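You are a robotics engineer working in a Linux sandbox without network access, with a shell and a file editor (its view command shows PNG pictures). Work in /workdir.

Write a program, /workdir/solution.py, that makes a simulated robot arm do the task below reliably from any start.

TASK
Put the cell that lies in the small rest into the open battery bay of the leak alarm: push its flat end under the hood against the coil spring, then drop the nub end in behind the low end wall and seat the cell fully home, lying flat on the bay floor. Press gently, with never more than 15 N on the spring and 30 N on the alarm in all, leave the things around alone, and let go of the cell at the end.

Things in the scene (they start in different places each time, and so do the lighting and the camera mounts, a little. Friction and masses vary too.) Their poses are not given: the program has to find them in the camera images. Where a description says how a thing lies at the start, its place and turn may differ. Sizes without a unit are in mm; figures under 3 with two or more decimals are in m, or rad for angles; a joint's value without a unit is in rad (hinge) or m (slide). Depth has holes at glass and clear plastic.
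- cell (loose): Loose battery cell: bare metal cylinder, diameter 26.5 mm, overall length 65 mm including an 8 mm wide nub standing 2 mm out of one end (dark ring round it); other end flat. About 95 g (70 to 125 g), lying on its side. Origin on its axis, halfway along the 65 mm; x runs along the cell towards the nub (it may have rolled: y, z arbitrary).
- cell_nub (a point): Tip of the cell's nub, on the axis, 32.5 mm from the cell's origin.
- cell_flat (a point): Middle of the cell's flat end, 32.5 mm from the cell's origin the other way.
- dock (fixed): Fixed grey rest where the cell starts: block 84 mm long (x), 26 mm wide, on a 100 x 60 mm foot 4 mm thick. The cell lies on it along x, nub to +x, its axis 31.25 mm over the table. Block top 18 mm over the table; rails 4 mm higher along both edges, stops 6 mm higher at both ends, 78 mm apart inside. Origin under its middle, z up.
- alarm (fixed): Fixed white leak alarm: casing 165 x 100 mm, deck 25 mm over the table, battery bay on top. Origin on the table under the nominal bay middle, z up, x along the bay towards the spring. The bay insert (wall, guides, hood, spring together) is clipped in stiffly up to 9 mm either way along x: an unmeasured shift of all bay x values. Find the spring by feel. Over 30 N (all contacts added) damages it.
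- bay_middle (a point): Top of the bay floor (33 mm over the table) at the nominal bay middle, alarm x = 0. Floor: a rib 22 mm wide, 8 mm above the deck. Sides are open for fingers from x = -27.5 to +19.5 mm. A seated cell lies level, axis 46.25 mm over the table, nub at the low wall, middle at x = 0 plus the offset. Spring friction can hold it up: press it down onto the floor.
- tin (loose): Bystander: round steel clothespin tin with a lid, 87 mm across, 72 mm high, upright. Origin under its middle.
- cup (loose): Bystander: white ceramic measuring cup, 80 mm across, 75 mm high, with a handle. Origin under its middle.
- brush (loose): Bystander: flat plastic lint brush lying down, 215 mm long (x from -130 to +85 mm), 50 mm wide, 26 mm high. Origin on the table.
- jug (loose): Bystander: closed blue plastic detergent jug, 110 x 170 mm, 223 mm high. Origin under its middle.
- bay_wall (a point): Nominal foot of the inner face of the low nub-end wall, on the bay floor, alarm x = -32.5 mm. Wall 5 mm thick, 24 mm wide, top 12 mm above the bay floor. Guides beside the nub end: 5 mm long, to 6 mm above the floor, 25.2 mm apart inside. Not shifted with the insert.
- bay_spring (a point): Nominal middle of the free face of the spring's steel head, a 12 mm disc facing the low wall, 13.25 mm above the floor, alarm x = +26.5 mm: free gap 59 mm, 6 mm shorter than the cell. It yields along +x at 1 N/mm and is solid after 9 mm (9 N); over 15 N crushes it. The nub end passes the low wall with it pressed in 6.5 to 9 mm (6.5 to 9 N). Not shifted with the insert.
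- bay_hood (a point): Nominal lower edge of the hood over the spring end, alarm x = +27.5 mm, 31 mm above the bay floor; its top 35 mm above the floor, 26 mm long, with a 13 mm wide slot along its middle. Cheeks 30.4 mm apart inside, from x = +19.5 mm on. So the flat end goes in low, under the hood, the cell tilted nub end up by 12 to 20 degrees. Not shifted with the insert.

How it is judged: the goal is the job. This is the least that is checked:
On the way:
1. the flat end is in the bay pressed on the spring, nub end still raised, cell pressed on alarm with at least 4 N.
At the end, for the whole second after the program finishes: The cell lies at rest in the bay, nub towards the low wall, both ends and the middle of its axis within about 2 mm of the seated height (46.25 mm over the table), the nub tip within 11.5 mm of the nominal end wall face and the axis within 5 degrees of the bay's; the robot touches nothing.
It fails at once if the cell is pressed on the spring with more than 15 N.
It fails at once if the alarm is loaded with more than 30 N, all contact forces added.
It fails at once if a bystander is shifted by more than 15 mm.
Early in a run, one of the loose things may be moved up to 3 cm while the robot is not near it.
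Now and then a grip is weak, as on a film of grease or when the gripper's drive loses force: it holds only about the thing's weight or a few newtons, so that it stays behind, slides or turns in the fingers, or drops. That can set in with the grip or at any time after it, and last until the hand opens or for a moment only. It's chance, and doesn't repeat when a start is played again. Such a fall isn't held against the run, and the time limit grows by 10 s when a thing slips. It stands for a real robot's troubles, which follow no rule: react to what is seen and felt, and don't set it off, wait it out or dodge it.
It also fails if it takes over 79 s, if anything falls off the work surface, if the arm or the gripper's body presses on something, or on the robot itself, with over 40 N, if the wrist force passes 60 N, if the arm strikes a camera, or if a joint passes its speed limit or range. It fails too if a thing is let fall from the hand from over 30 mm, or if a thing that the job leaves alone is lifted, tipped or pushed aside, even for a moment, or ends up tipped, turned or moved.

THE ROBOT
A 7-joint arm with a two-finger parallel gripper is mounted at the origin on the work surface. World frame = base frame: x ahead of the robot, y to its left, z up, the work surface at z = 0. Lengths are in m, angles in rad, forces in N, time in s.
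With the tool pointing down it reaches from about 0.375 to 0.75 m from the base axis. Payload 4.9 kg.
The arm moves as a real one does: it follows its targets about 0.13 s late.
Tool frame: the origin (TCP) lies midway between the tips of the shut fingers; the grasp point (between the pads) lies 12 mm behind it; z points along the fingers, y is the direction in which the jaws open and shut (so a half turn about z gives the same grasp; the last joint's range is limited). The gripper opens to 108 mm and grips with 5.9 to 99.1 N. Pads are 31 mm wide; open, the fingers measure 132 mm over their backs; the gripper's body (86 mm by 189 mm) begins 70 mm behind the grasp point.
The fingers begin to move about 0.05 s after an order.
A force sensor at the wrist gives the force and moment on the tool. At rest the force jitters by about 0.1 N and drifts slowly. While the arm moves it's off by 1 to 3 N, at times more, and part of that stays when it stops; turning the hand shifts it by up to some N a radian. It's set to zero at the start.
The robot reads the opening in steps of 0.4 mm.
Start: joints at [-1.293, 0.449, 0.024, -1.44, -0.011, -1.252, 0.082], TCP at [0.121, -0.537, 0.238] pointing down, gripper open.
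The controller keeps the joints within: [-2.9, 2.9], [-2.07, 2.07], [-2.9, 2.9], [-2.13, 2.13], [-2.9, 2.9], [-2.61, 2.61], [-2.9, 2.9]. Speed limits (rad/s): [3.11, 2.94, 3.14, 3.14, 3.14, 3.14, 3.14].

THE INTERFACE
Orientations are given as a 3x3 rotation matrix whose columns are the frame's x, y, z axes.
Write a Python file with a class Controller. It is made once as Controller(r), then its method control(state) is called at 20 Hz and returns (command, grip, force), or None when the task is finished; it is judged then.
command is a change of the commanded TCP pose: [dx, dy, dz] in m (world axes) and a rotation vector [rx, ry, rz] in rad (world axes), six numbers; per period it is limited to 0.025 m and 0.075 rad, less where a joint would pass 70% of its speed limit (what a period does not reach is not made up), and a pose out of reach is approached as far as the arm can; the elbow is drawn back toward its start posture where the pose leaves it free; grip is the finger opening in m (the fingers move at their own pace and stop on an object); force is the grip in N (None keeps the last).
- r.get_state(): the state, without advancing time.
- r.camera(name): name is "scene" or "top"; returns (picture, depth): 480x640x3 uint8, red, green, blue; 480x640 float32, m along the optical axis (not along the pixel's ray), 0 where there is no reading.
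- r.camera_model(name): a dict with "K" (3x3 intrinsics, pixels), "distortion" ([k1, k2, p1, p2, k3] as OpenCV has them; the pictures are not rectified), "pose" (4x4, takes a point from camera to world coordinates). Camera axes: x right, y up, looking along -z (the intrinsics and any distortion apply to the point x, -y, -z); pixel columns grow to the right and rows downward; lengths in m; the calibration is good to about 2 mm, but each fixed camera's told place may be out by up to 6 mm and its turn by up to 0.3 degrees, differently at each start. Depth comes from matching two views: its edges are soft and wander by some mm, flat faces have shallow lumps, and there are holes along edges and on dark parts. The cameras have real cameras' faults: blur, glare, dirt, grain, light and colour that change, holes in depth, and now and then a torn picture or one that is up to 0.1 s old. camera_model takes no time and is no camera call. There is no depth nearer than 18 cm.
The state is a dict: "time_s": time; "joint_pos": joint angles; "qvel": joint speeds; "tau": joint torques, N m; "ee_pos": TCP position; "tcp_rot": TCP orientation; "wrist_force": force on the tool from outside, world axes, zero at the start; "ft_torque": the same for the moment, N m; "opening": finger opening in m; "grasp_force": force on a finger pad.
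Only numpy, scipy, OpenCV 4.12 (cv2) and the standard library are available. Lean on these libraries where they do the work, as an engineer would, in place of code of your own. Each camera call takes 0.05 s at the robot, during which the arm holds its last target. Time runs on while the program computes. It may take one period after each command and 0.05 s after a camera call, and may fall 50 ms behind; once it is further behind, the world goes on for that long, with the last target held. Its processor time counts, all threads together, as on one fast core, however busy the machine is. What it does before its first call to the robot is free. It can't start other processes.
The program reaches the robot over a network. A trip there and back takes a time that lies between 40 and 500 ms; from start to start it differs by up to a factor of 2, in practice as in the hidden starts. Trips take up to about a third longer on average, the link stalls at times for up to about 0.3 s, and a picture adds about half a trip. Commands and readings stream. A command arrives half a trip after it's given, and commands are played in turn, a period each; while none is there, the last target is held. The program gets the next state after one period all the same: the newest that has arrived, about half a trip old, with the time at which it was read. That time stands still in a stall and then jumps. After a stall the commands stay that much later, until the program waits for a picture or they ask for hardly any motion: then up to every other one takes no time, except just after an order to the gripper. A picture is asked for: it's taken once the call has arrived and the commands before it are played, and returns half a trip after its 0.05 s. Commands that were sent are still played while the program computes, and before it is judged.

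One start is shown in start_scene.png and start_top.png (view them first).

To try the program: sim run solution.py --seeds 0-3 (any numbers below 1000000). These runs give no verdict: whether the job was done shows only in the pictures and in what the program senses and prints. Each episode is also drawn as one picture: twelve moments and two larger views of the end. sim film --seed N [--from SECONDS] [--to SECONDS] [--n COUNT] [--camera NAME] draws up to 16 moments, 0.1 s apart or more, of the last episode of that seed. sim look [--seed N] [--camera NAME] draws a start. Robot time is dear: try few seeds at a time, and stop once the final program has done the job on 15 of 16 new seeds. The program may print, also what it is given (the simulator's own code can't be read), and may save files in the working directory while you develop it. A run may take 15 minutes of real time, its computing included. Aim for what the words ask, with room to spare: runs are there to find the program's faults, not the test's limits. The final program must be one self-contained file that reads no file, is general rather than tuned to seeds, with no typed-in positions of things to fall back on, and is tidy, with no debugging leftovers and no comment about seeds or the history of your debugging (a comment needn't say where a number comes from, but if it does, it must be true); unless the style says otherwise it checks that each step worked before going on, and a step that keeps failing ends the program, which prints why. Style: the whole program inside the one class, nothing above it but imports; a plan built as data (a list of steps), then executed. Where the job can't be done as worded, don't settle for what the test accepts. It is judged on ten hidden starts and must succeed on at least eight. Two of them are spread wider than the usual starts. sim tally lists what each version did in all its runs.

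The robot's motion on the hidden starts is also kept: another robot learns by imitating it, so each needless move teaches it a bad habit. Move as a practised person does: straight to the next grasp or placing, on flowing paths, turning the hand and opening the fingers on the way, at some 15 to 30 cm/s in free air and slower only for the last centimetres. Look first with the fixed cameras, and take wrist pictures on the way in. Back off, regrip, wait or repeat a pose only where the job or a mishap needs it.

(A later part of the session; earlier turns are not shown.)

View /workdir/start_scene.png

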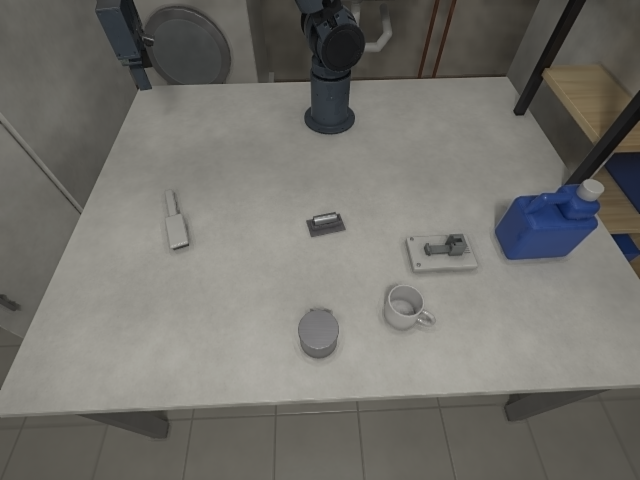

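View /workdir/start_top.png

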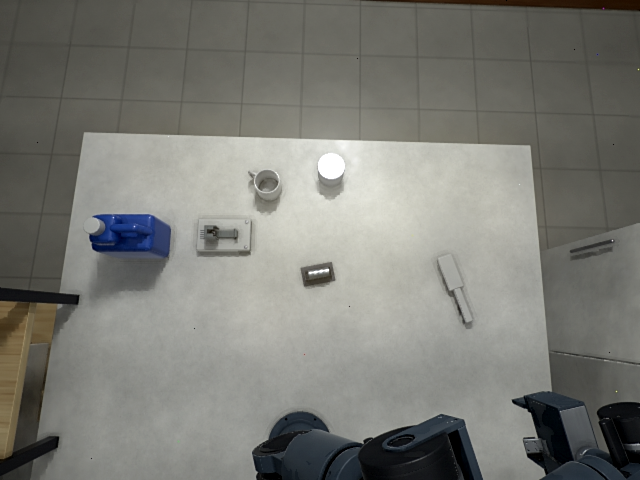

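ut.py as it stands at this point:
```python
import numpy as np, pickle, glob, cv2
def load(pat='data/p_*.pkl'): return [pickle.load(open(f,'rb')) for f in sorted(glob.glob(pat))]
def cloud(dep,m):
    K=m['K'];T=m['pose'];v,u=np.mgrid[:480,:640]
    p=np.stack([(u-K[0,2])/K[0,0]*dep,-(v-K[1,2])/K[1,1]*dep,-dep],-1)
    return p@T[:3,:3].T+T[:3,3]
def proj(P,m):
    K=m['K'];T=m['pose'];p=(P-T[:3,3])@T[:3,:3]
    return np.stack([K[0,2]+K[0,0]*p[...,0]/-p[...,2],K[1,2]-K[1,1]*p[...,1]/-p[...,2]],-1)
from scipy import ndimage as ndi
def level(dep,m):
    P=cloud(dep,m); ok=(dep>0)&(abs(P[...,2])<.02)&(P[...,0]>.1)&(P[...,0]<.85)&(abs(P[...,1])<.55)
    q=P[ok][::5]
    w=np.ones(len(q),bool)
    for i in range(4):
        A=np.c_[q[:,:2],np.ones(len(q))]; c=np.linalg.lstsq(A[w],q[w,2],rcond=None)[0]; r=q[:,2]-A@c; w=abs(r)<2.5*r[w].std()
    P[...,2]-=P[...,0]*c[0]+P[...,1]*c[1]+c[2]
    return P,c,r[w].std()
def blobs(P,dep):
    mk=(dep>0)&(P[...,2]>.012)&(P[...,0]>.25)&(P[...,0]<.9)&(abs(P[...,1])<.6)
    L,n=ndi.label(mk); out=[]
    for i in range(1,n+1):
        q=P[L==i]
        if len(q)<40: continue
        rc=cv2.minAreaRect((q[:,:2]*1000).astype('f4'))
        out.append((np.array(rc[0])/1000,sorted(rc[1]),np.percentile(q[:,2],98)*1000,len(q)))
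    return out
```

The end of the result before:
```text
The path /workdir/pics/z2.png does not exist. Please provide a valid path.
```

```bash
cd /workdir; python3 - <<'E'
from ut import *
D=load();rows=[]
for d in D:
  row=[]
  for n in('top','scene'):
    dep=d[n][0][1];P,c,s=level(dep,d[n+'_m'])
    B=blobs(P,dep)
    al=[b for b in B if 90<b[1][0]<135 and 150<b[1][1]<190 and b[2]<80][0]; dk=[b for b in B if b[1][0]<60 and 65<b[1][1]<110 and 30<b[2]<55][0]
    print(n,al[0].round(4),dk[0].round(4))
    for b,h in((al,36),(dk,24)):
        u,v=proj(np.r_[b[0],.025],d[n+'_m']).round().astype(int)
        im=np.mean([x[0] for x in d[n]],0)[v-h:v+h,u-h:u+h,::-1]
        row.append(cv2.resize(im,(400,400),interpolation=cv2.INTER_CUBIC).clip(0,255))
  rows.append(np.hstack(row))
cv2.imwrite('pics/z1.png',np.vstack(rows[:4]));cv2.imwrite('pics/z2.png',np.vstack(rows[4:]))
ims=[d['scene'][0][0][...,::-1] for d in D]
cv2.imwrite(f'pics/all_scene.png',np.vstack([np.hstack(ims[i:i+2]) for i in(0,2,4,6)]))
E
```

View /workdir/pics/z1.png

View /workdir/pics/z2.png

View /workdir/pics/all_scene.png

```text
top [ 0.5479 -0.229 ] [0.5206 0.0885]
scene [ 0.5337 -0.2251] [0.5122 0.0947]
top [0.6058 0.1374] [ 0.5334 -0.1404]
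scene [0.5883 0.1442] [ 0.5142 -0.1321]
top [0.5267 0.1681] [ 0.5738 -0.0315]
scene [0.5104 0.1668] [ 0.5564 -0.035 ]
top [ 0.5017 -0.2546] [0.636  0.0956]
scene [ 0.5002 -0.2631] [0.6313 0.0866]
top [0.5788 0.1014] [ 0.649  -0.1739]
scene [0.5695 0.1029] [ 0.6367 -0.1739]
top [0.4339 0.2414] [ 0.5547 -0.1993]
scene [0.4211 0.2507] [ 0.5443 -0.1965]
top [ 0.4221 -0.2777] [0.5268 0.2599]
scene [ 0.4172 -0.279 ] [0.518  0.2598]
top [ 0.5956 -0.2074] [0.4774 0.1601]
scene [ 0.5868 -0.2046] [0.4641 0.1673]
[ WARN:0@2.503] global loadsave.cpp:1063 imwrite_ Unsupported depth image for selected encoder is fallbacked to CV_8U.
```

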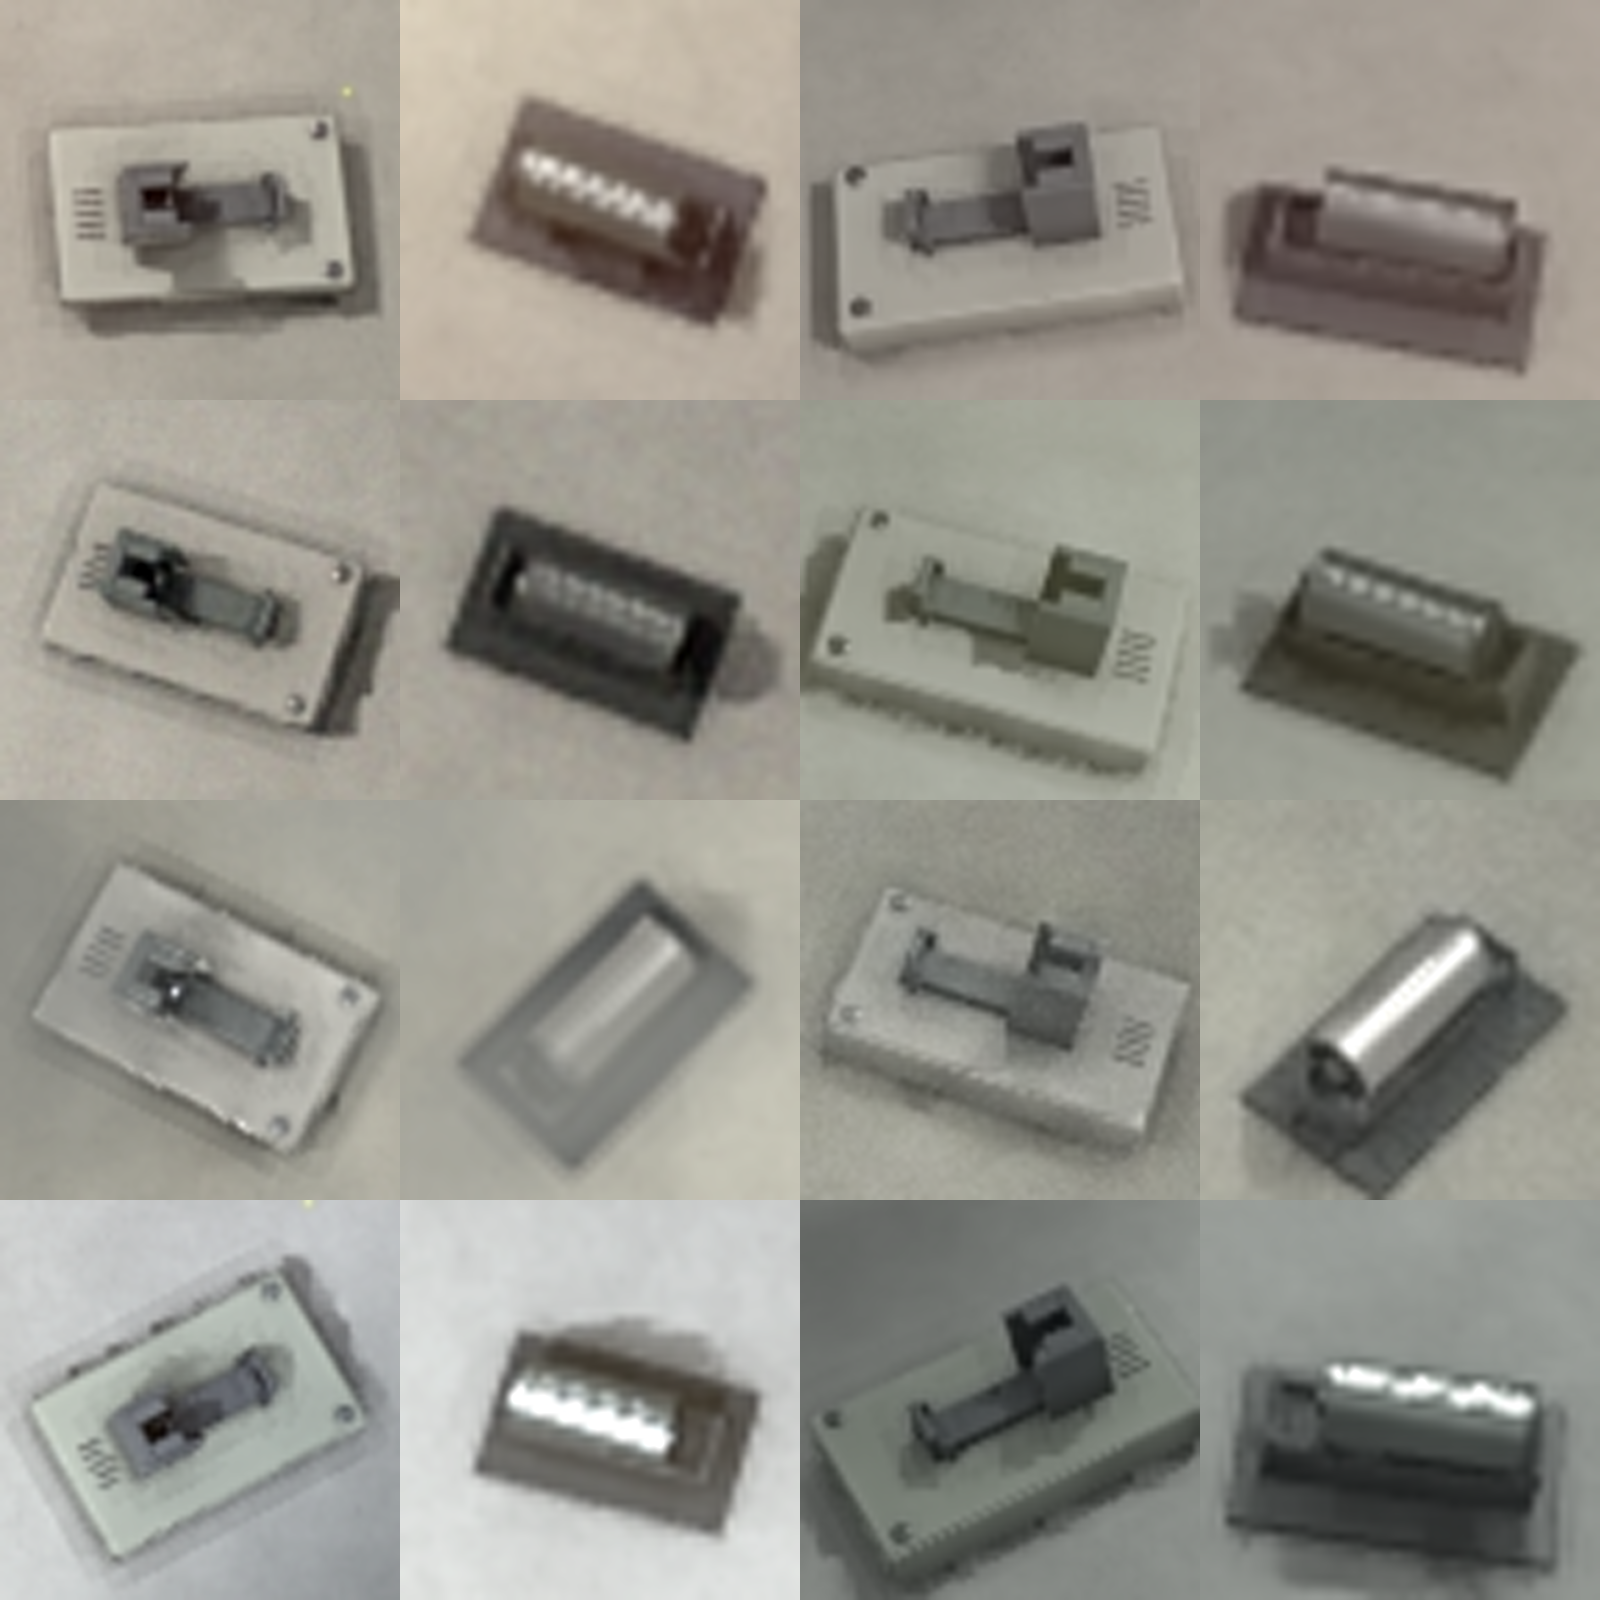

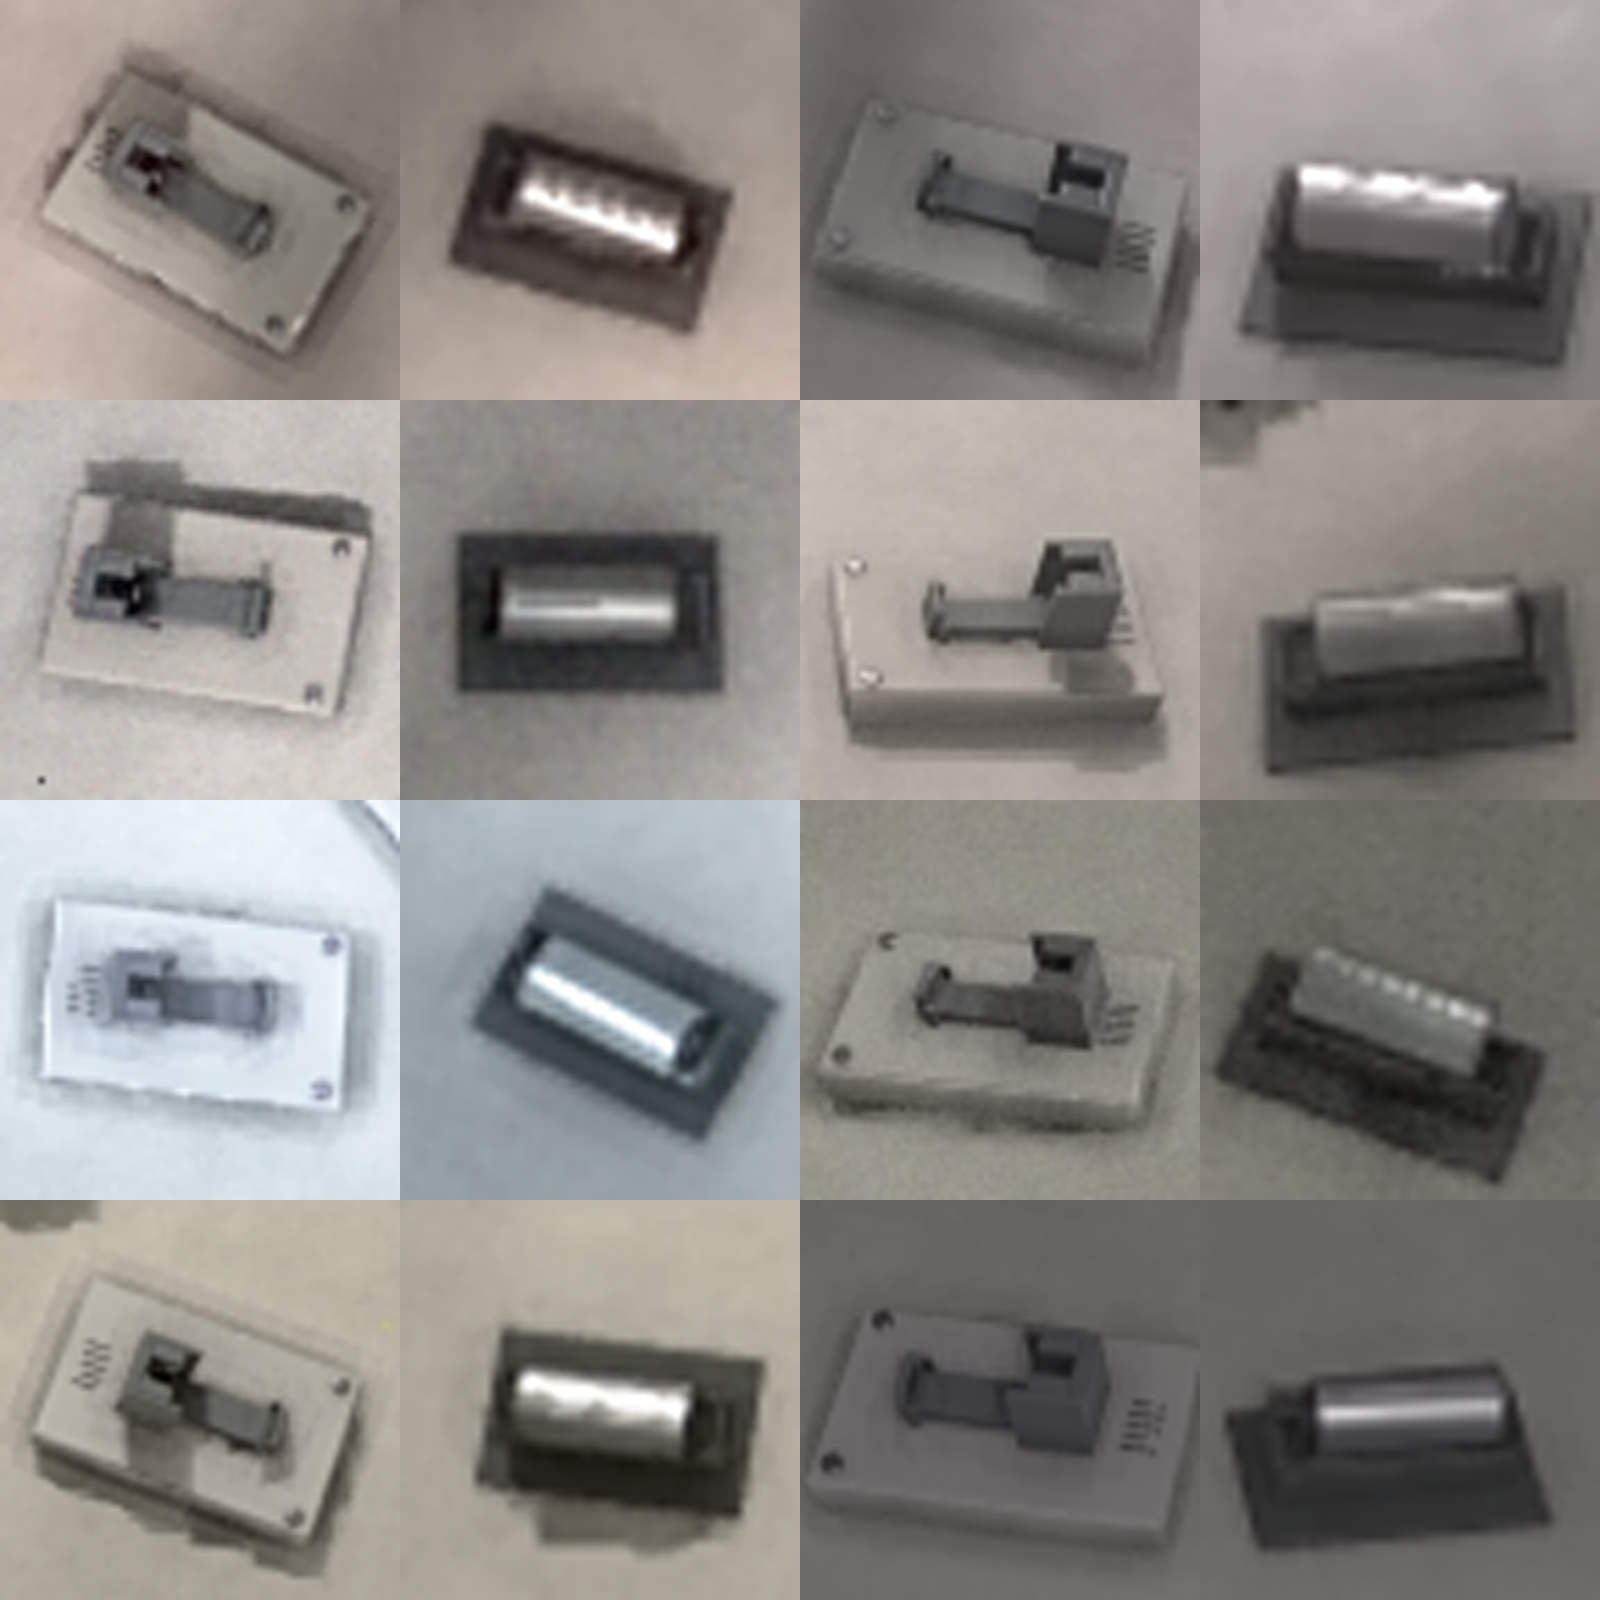

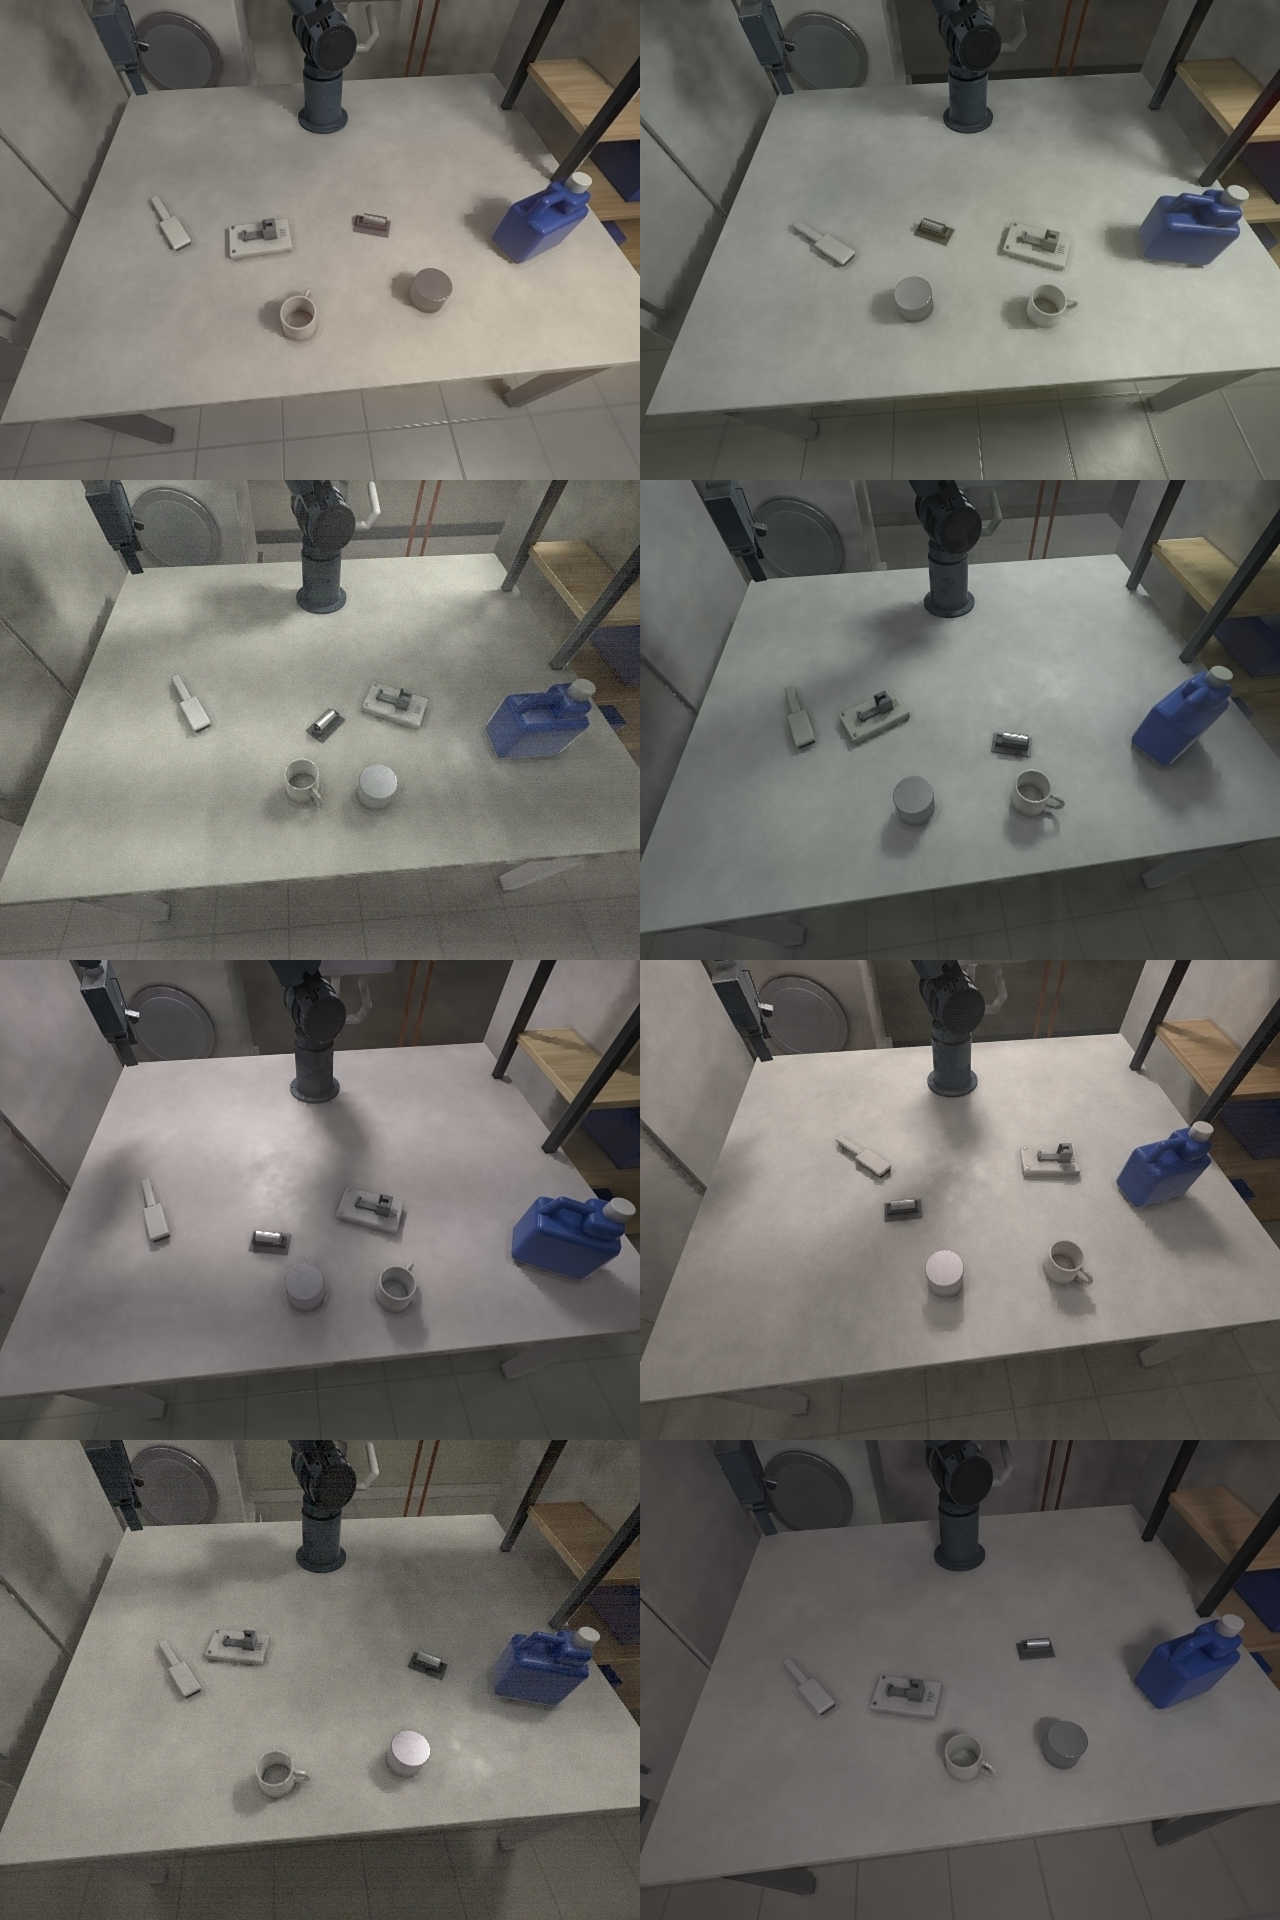

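```bash
cd /workdir; cat >> ut.py <<'E'
from scipy.spatial.transform import Rotation as Rot
def lev_model(d,n):
    m=d[n+'_m']; deps=np.array([x[1] for x in d[n]]); cnt=(deps>0).sum(0); dep=np.where(cnt>=2,deps.sum(0)/np.maximum(cnt,1),0)
    P,c,s=level(dep,m)
    nrm=np.array([-c[0],-c[1],1]);nrm/=np.linalg.norm(nrm)
    R=Rot.from_rotvec(np.cross(nrm,[0,0,1])).as_matrix(); T=m['pose'].copy()
    h=T[2,3]-(c[0]*T[0,3]+c[1]*T[1,3]+c[2]); T[:3,:3]=R@T[:3,:3]; T[2,3]=h
    return dict(K=m['K'],pose=T),dep,np.mean([x[0] for x in d[n]],0).astype('f4')
def ortho(im,m,x0,x1,y0,y1,z,res):
    X,Y=np.meshgrid(np.arange(x0,x1,res),np.arange(y0,y1,res),indexing='ij')
    uv=proj(np.stack([X,Y,X*0+z],-1),m).astype('f4')
    return cv2.remap(im,uv[...,0],uv[...,1],cv2.INTER_CUBIC)
E
python3 - <<'E'
from ut import *
D=load();rows=[];r2=[]
for d in D[:4]:
  row=[];rr=[]
  for n in('top','scene'):
    m,dep,im=lev_model(d,n)
    row.append(ortho(im,m,-.4,1.05,-.9,.9,0,.003)[...,::-1])
    u,v=proj(np.zeros(3),m).round().astype(int)
    rr.append(cv2.resize(np.pad(im,((50,50),(50,50),(0,0)))[v:v+80,u+10:u+90,::-1],(480,480),interpolation=cv2.INTER_CUBIC)*1.3)
    P=cloud(dep,m); rr.append(cv2.resize(np.pad(cv2.applyColorMap(np.clip((P[...,2]+.005)/.04*255,0,255).astype('u1'),cv2.COLORMAP_TURBO)*(dep>0)[...,None],((50,50),(50,50),(0,0)))[v:v+80,u+10:u+90].astype('f4'),(480,480),interpolation=0))
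  rows.append(np.hstack(row));r2.append(np.hstack(rr))
cv2.imwrite('pics/z1.png',np.vstack(rows[:2]).clip(0,255).astype('u1'));cv2.imwrite('pics/z2.png',np.vstack(r2[:3]).clip(0,255).astype('u1'))
E
```

View /workdir/pics/z1.png

View /workdir/pics/z2.png

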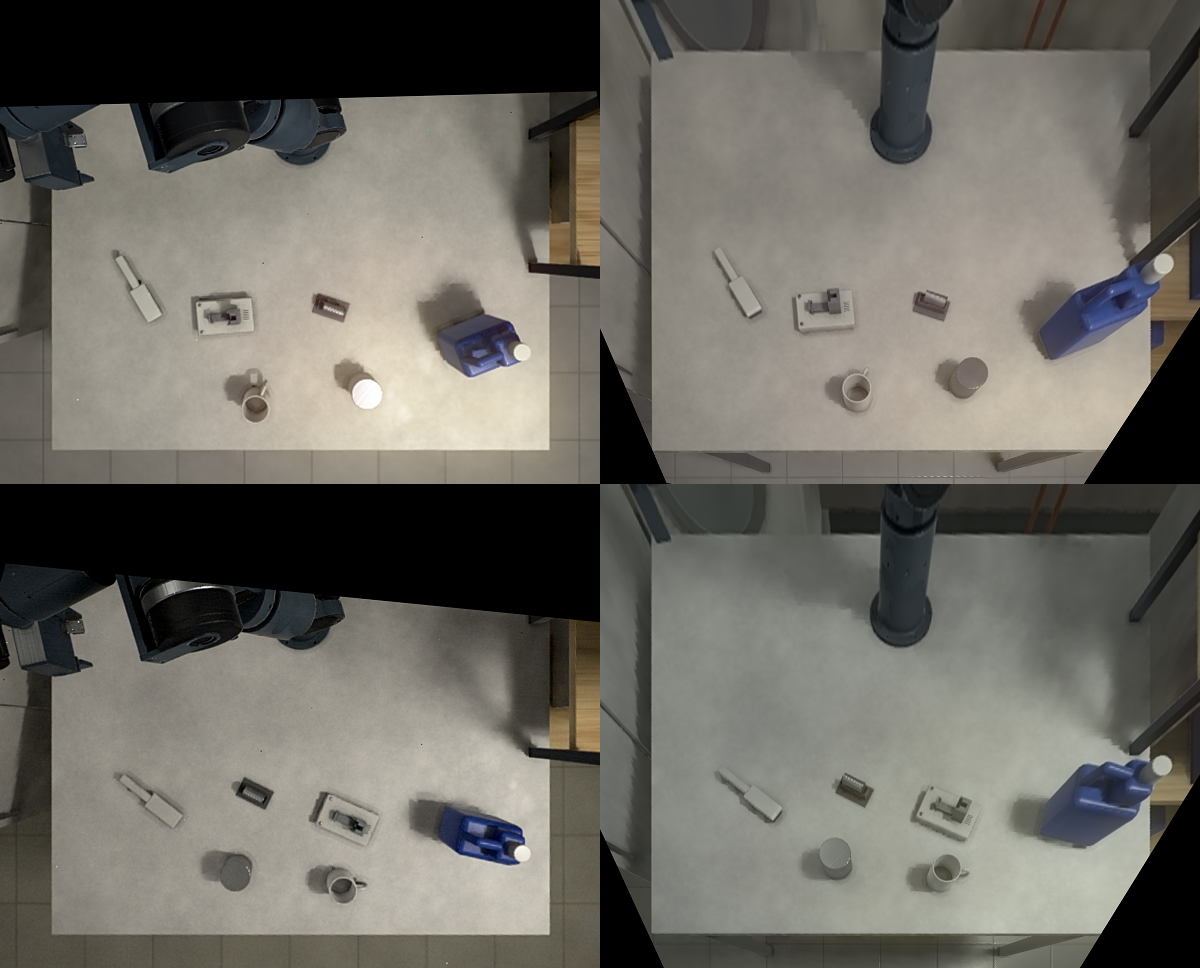

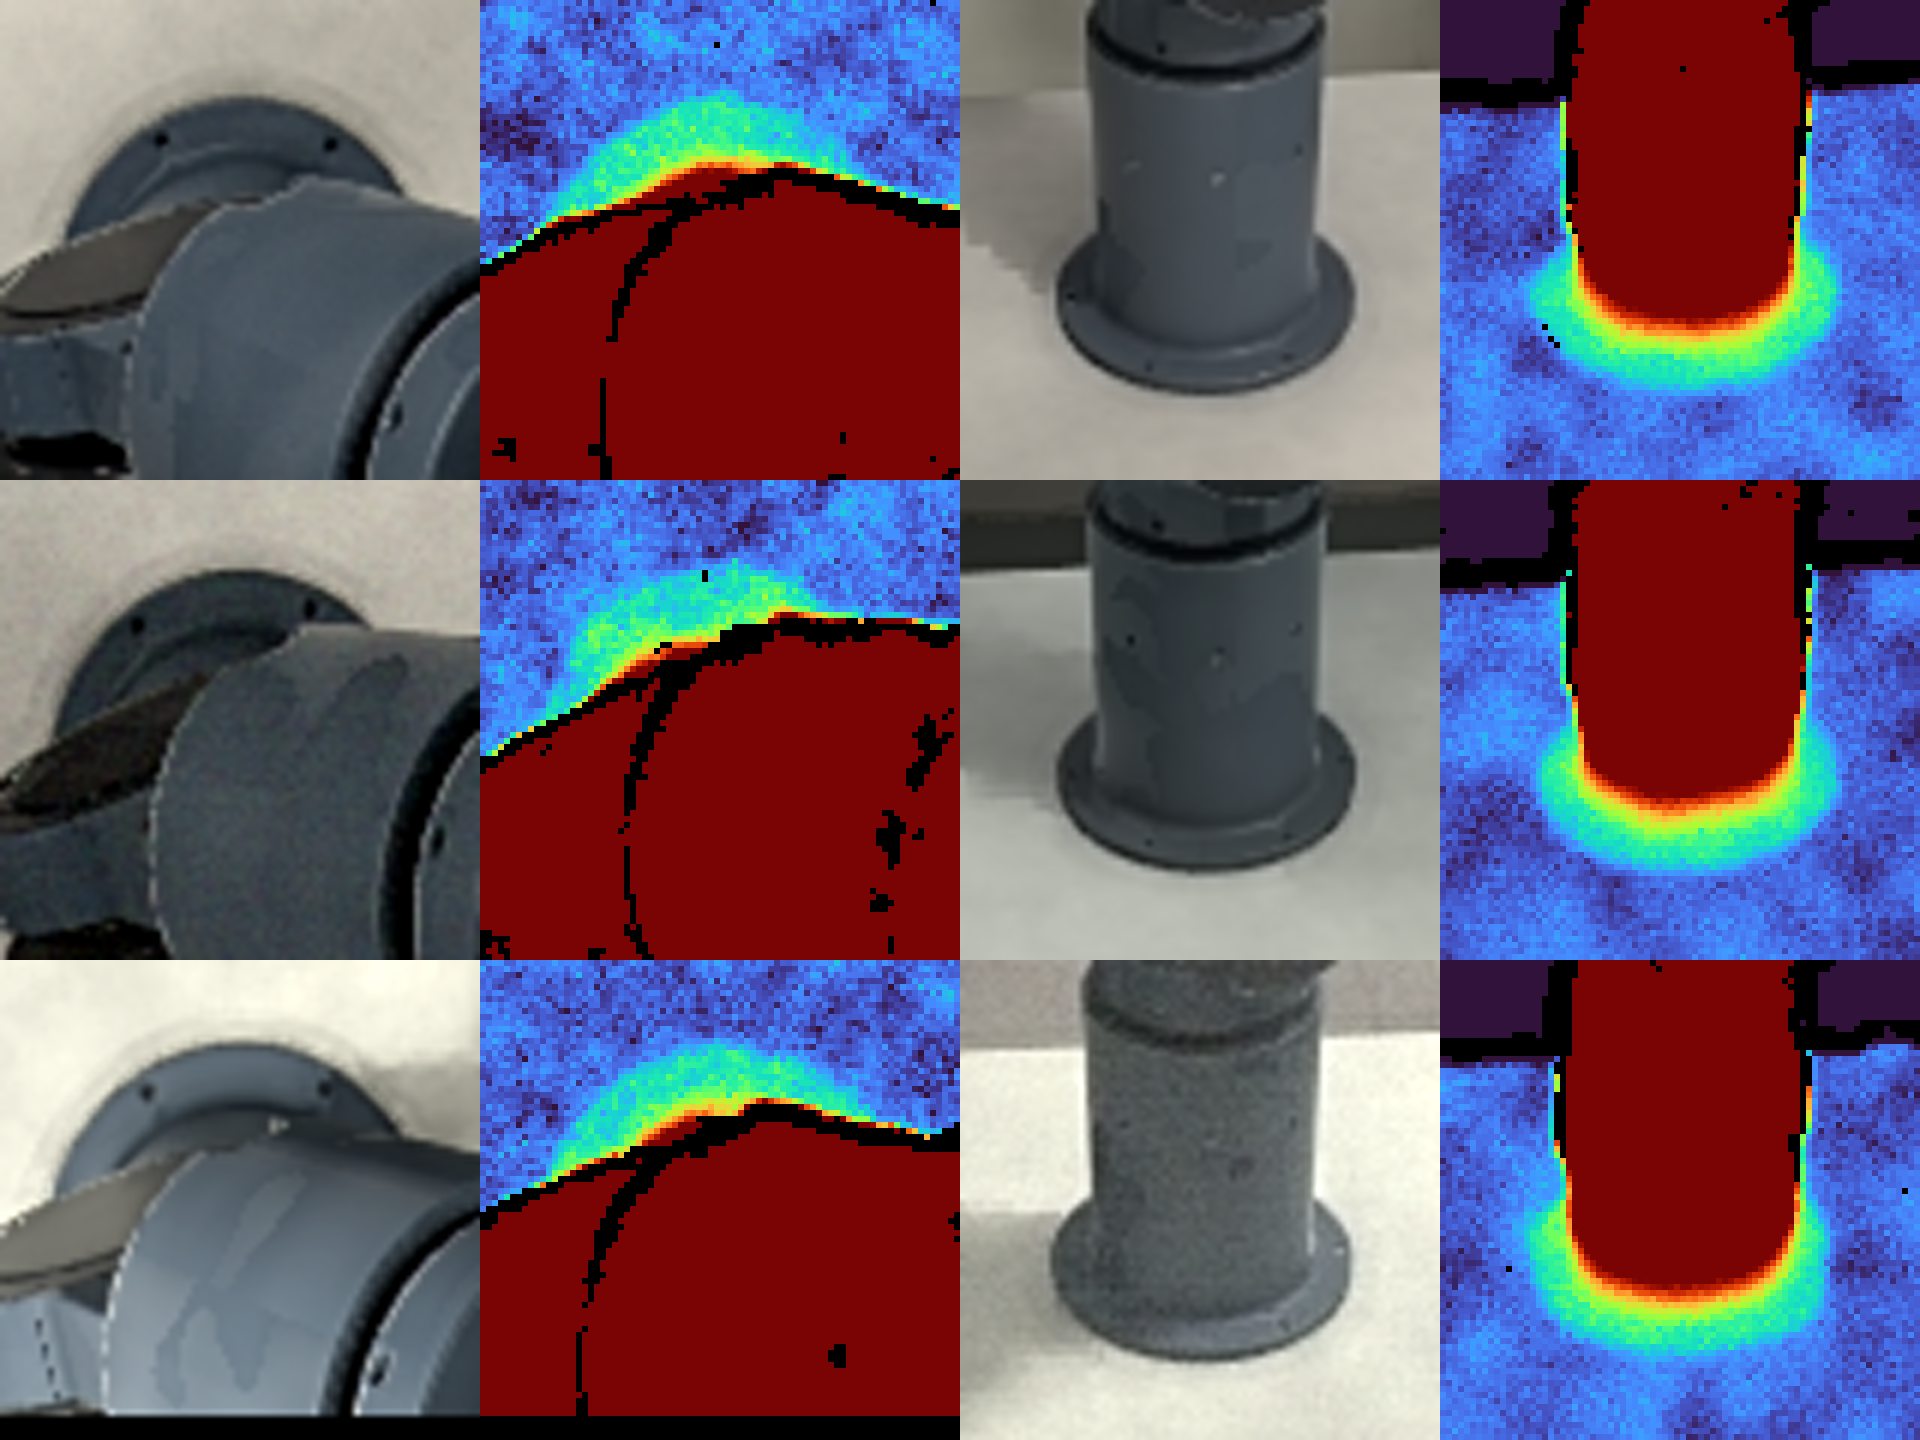

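```bash
cd /workdir; cat >> ut.py <<'E'
from scipy.optimize import least_squares
def edges(g,m,P,N,half=.018,step=.0005,sign=0):
    t=np.arange(-half,half+1e-9,step)
    uv=proj(P[:,None]+N[:,None]*t[None,:,None],m).astype('f4')
    ok=((uv>2)&(uv<[637,477])).all((1,2))
    pr=ndi.map_coordinates(g,[uv[...,1],uv[...,0]],order=3,mode='nearest')
    gr=ndi.gaussian_filter1d(pr,.0015/step,axis=1,order=1,mode='nearest')
    gr=gr*sign if sign else abs(gr)
    i=gr[:,1:-1].argmax(1)+1; k=np.arange(len(P)); a,b,c=gr[k,i-1],gr[k,i],gr[k,i+1]
    o=t[i]+step*np.clip(.5*(a-c)/np.minimum(a-2*b+c,-1e-9),-1,1)
    return o,b*ok
E
python3 - <<'E'
from ut import *
np.set_printoptions(suppress=True,linewidth=200,precision=2)
D=load()
for n in('top','scene'):
  for d in D:
    m,dep,im=lev_model(d,n); g=im.mean(2)
    a=np.radians(np.arange(-100,101,3) if n=='scene' else np.arange(-45,76,2)); N=np.c_[np.cos(a),np.sin(a),0*a]
    z=0 if n=='scene' else 0.0
    o,s=edges(g,m,N*.088+[0,0,z],N,sign=1)
    f=least_squares(lambda p:(o-N[:,:2]@p[:2]-p[2])*1000,[0,0,0],loss='cauchy',f_scale=.5)
    out=[*(f.x*1000),np.median(abs(f.fun))]
    for P,Nn in((np.c_[np.full(100,.95),np.linspace(-.65,.65,100)],[1,0]),(np.c_[np.linspace(.2,.9,100),np.full(100,-.75)],[0,-1]),(np.c_[np.linspace(-.1,.9,100),np.full(100,.75)],[0,1]),(np.c_[np.full(100,-.25),np.linspace(-.65,.65,100)],[-1,0])):
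        P=np.c_[P,np.zeros(100)];Nn=np.tile(np.r_[Nn,0],(100,1))
        o,s=edges(g,m,P,Nn,sign=-1); k=s>0
        if k.sum()<20: continue
        t=P[:,1]*Nn[0,0]-P[:,0]*Nn[0,1]
        e=least_squares(lambda p:(o-p[0]-p[1]*t)[k]*1000,[np.median(o[k]),0],loss='cauchy',f_scale=.5)
        out+=[(e.x[0]-f.x[:2]@Nn[0,:2])*1000,-e.x[1]*1000,np.median(abs(e.fun))]
    print(n,' '.join('%6.2f'%x+(' |' if i%3==0 and i else '') for i,x in enumerate(out)))
E
```

```text
top   2.47   0.28   3.81   0.19 |  -3.96  -0.39   0.44 |  -3.08   1.47   0.28 |  -3.32  -0.23   0.41 |
top   3.68   0.23   4.10   0.19 |  -3.03  -0.51   0.38 |  -3.10   0.30   0.25 |  -2.35  -0.51   0.38 |
top   5.60   2.08   3.56   0.28 |  -2.36  -3.06   0.47 |   0.08  -2.21   0.25 |  -2.02  -3.05   0.80 |
top  -2.83   3.03   4.39   0.27 |  -0.37   0.65   0.44 |  -0.19   0.96   0.25 |  -0.97   0.66   0.53 |
top  -1.00   2.38   4.19   0.60 |  -3.69  -5.51   0.39 |  -3.03  -5.06   0.28 |  -3.65  -5.21   0.28 |
top  -4.20   0.81   4.69   0.18 |  -1.21   3.29   0.34 |  -2.00   3.27   0.29 |  -2.19   3.61   0.34 |
top  -0.81   2.16   4.91   0.20 |  -0.71  -4.66   0.38 |  -2.20  -4.25   0.25 |  -1.24  -4.04   0.31 |
top  -5.89  -1.52   3.79   0.18 |  -2.49   2.65   0.48 |  -2.47   3.78   0.27 |  -2.91   2.18   0.37 |
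scene  -1.69   0.60   4.36   0.33 |   0.77   2.55   0.23 |  -1.49   2.65   0.16 |  -2.29   3.03   0.72 |  -2.99   2.02   1.24 |
scene  -3.06   1.05   4.13   0.29 |   0.43  -0.37   0.20 |  -1.52   0.15   0.17 |  -2.87   0.34   0.83 |  -3.62  -0.50   1.14 |
scene   0.36  -1.32   4.12   0.44 |  -1.63  -3.40   0.60 |  -2.78  -2.14   0.21 |  -2.94  -2.84   1.06 |  -3.93  -2.60   1.05 |
scene   5.02  -2.40   3.85   0.37 |  -5.54  -0.04   0.32 |  -6.85  -0.13   0.19 |  -5.59  -0.05   2.69 |  -4.23   0.49   1.03 |
scene  -6.34  -0.78   4.21   0.49 |   2.39   1.32   0.26 |   1.51   1.79   0.20 |  -0.14   4.16   0.42 |  -0.47   2.94   1.08 |
scene  -7.59  -0.91   4.88   0.35 |   5.75   3.27   0.31 |   2.68   2.72   0.25 |   2.03   4.83   0.36 |  -0.51   3.64   1.13 |
scene   2.70  -2.34   3.91   0.40 |  -1.63   2.83   0.31 |  -2.90   3.06   0.15 |  -2.94   3.67   1.07 |  -3.69   2.85   1.19 |
scene  -0.98   2.74   4.05   0.27 |   6.79  -2.47   0.25 |  -2.41  -2.29   0.20 |  -2.22  -2.21   0.67 |  -2.52  -1.43   1.13 |
```

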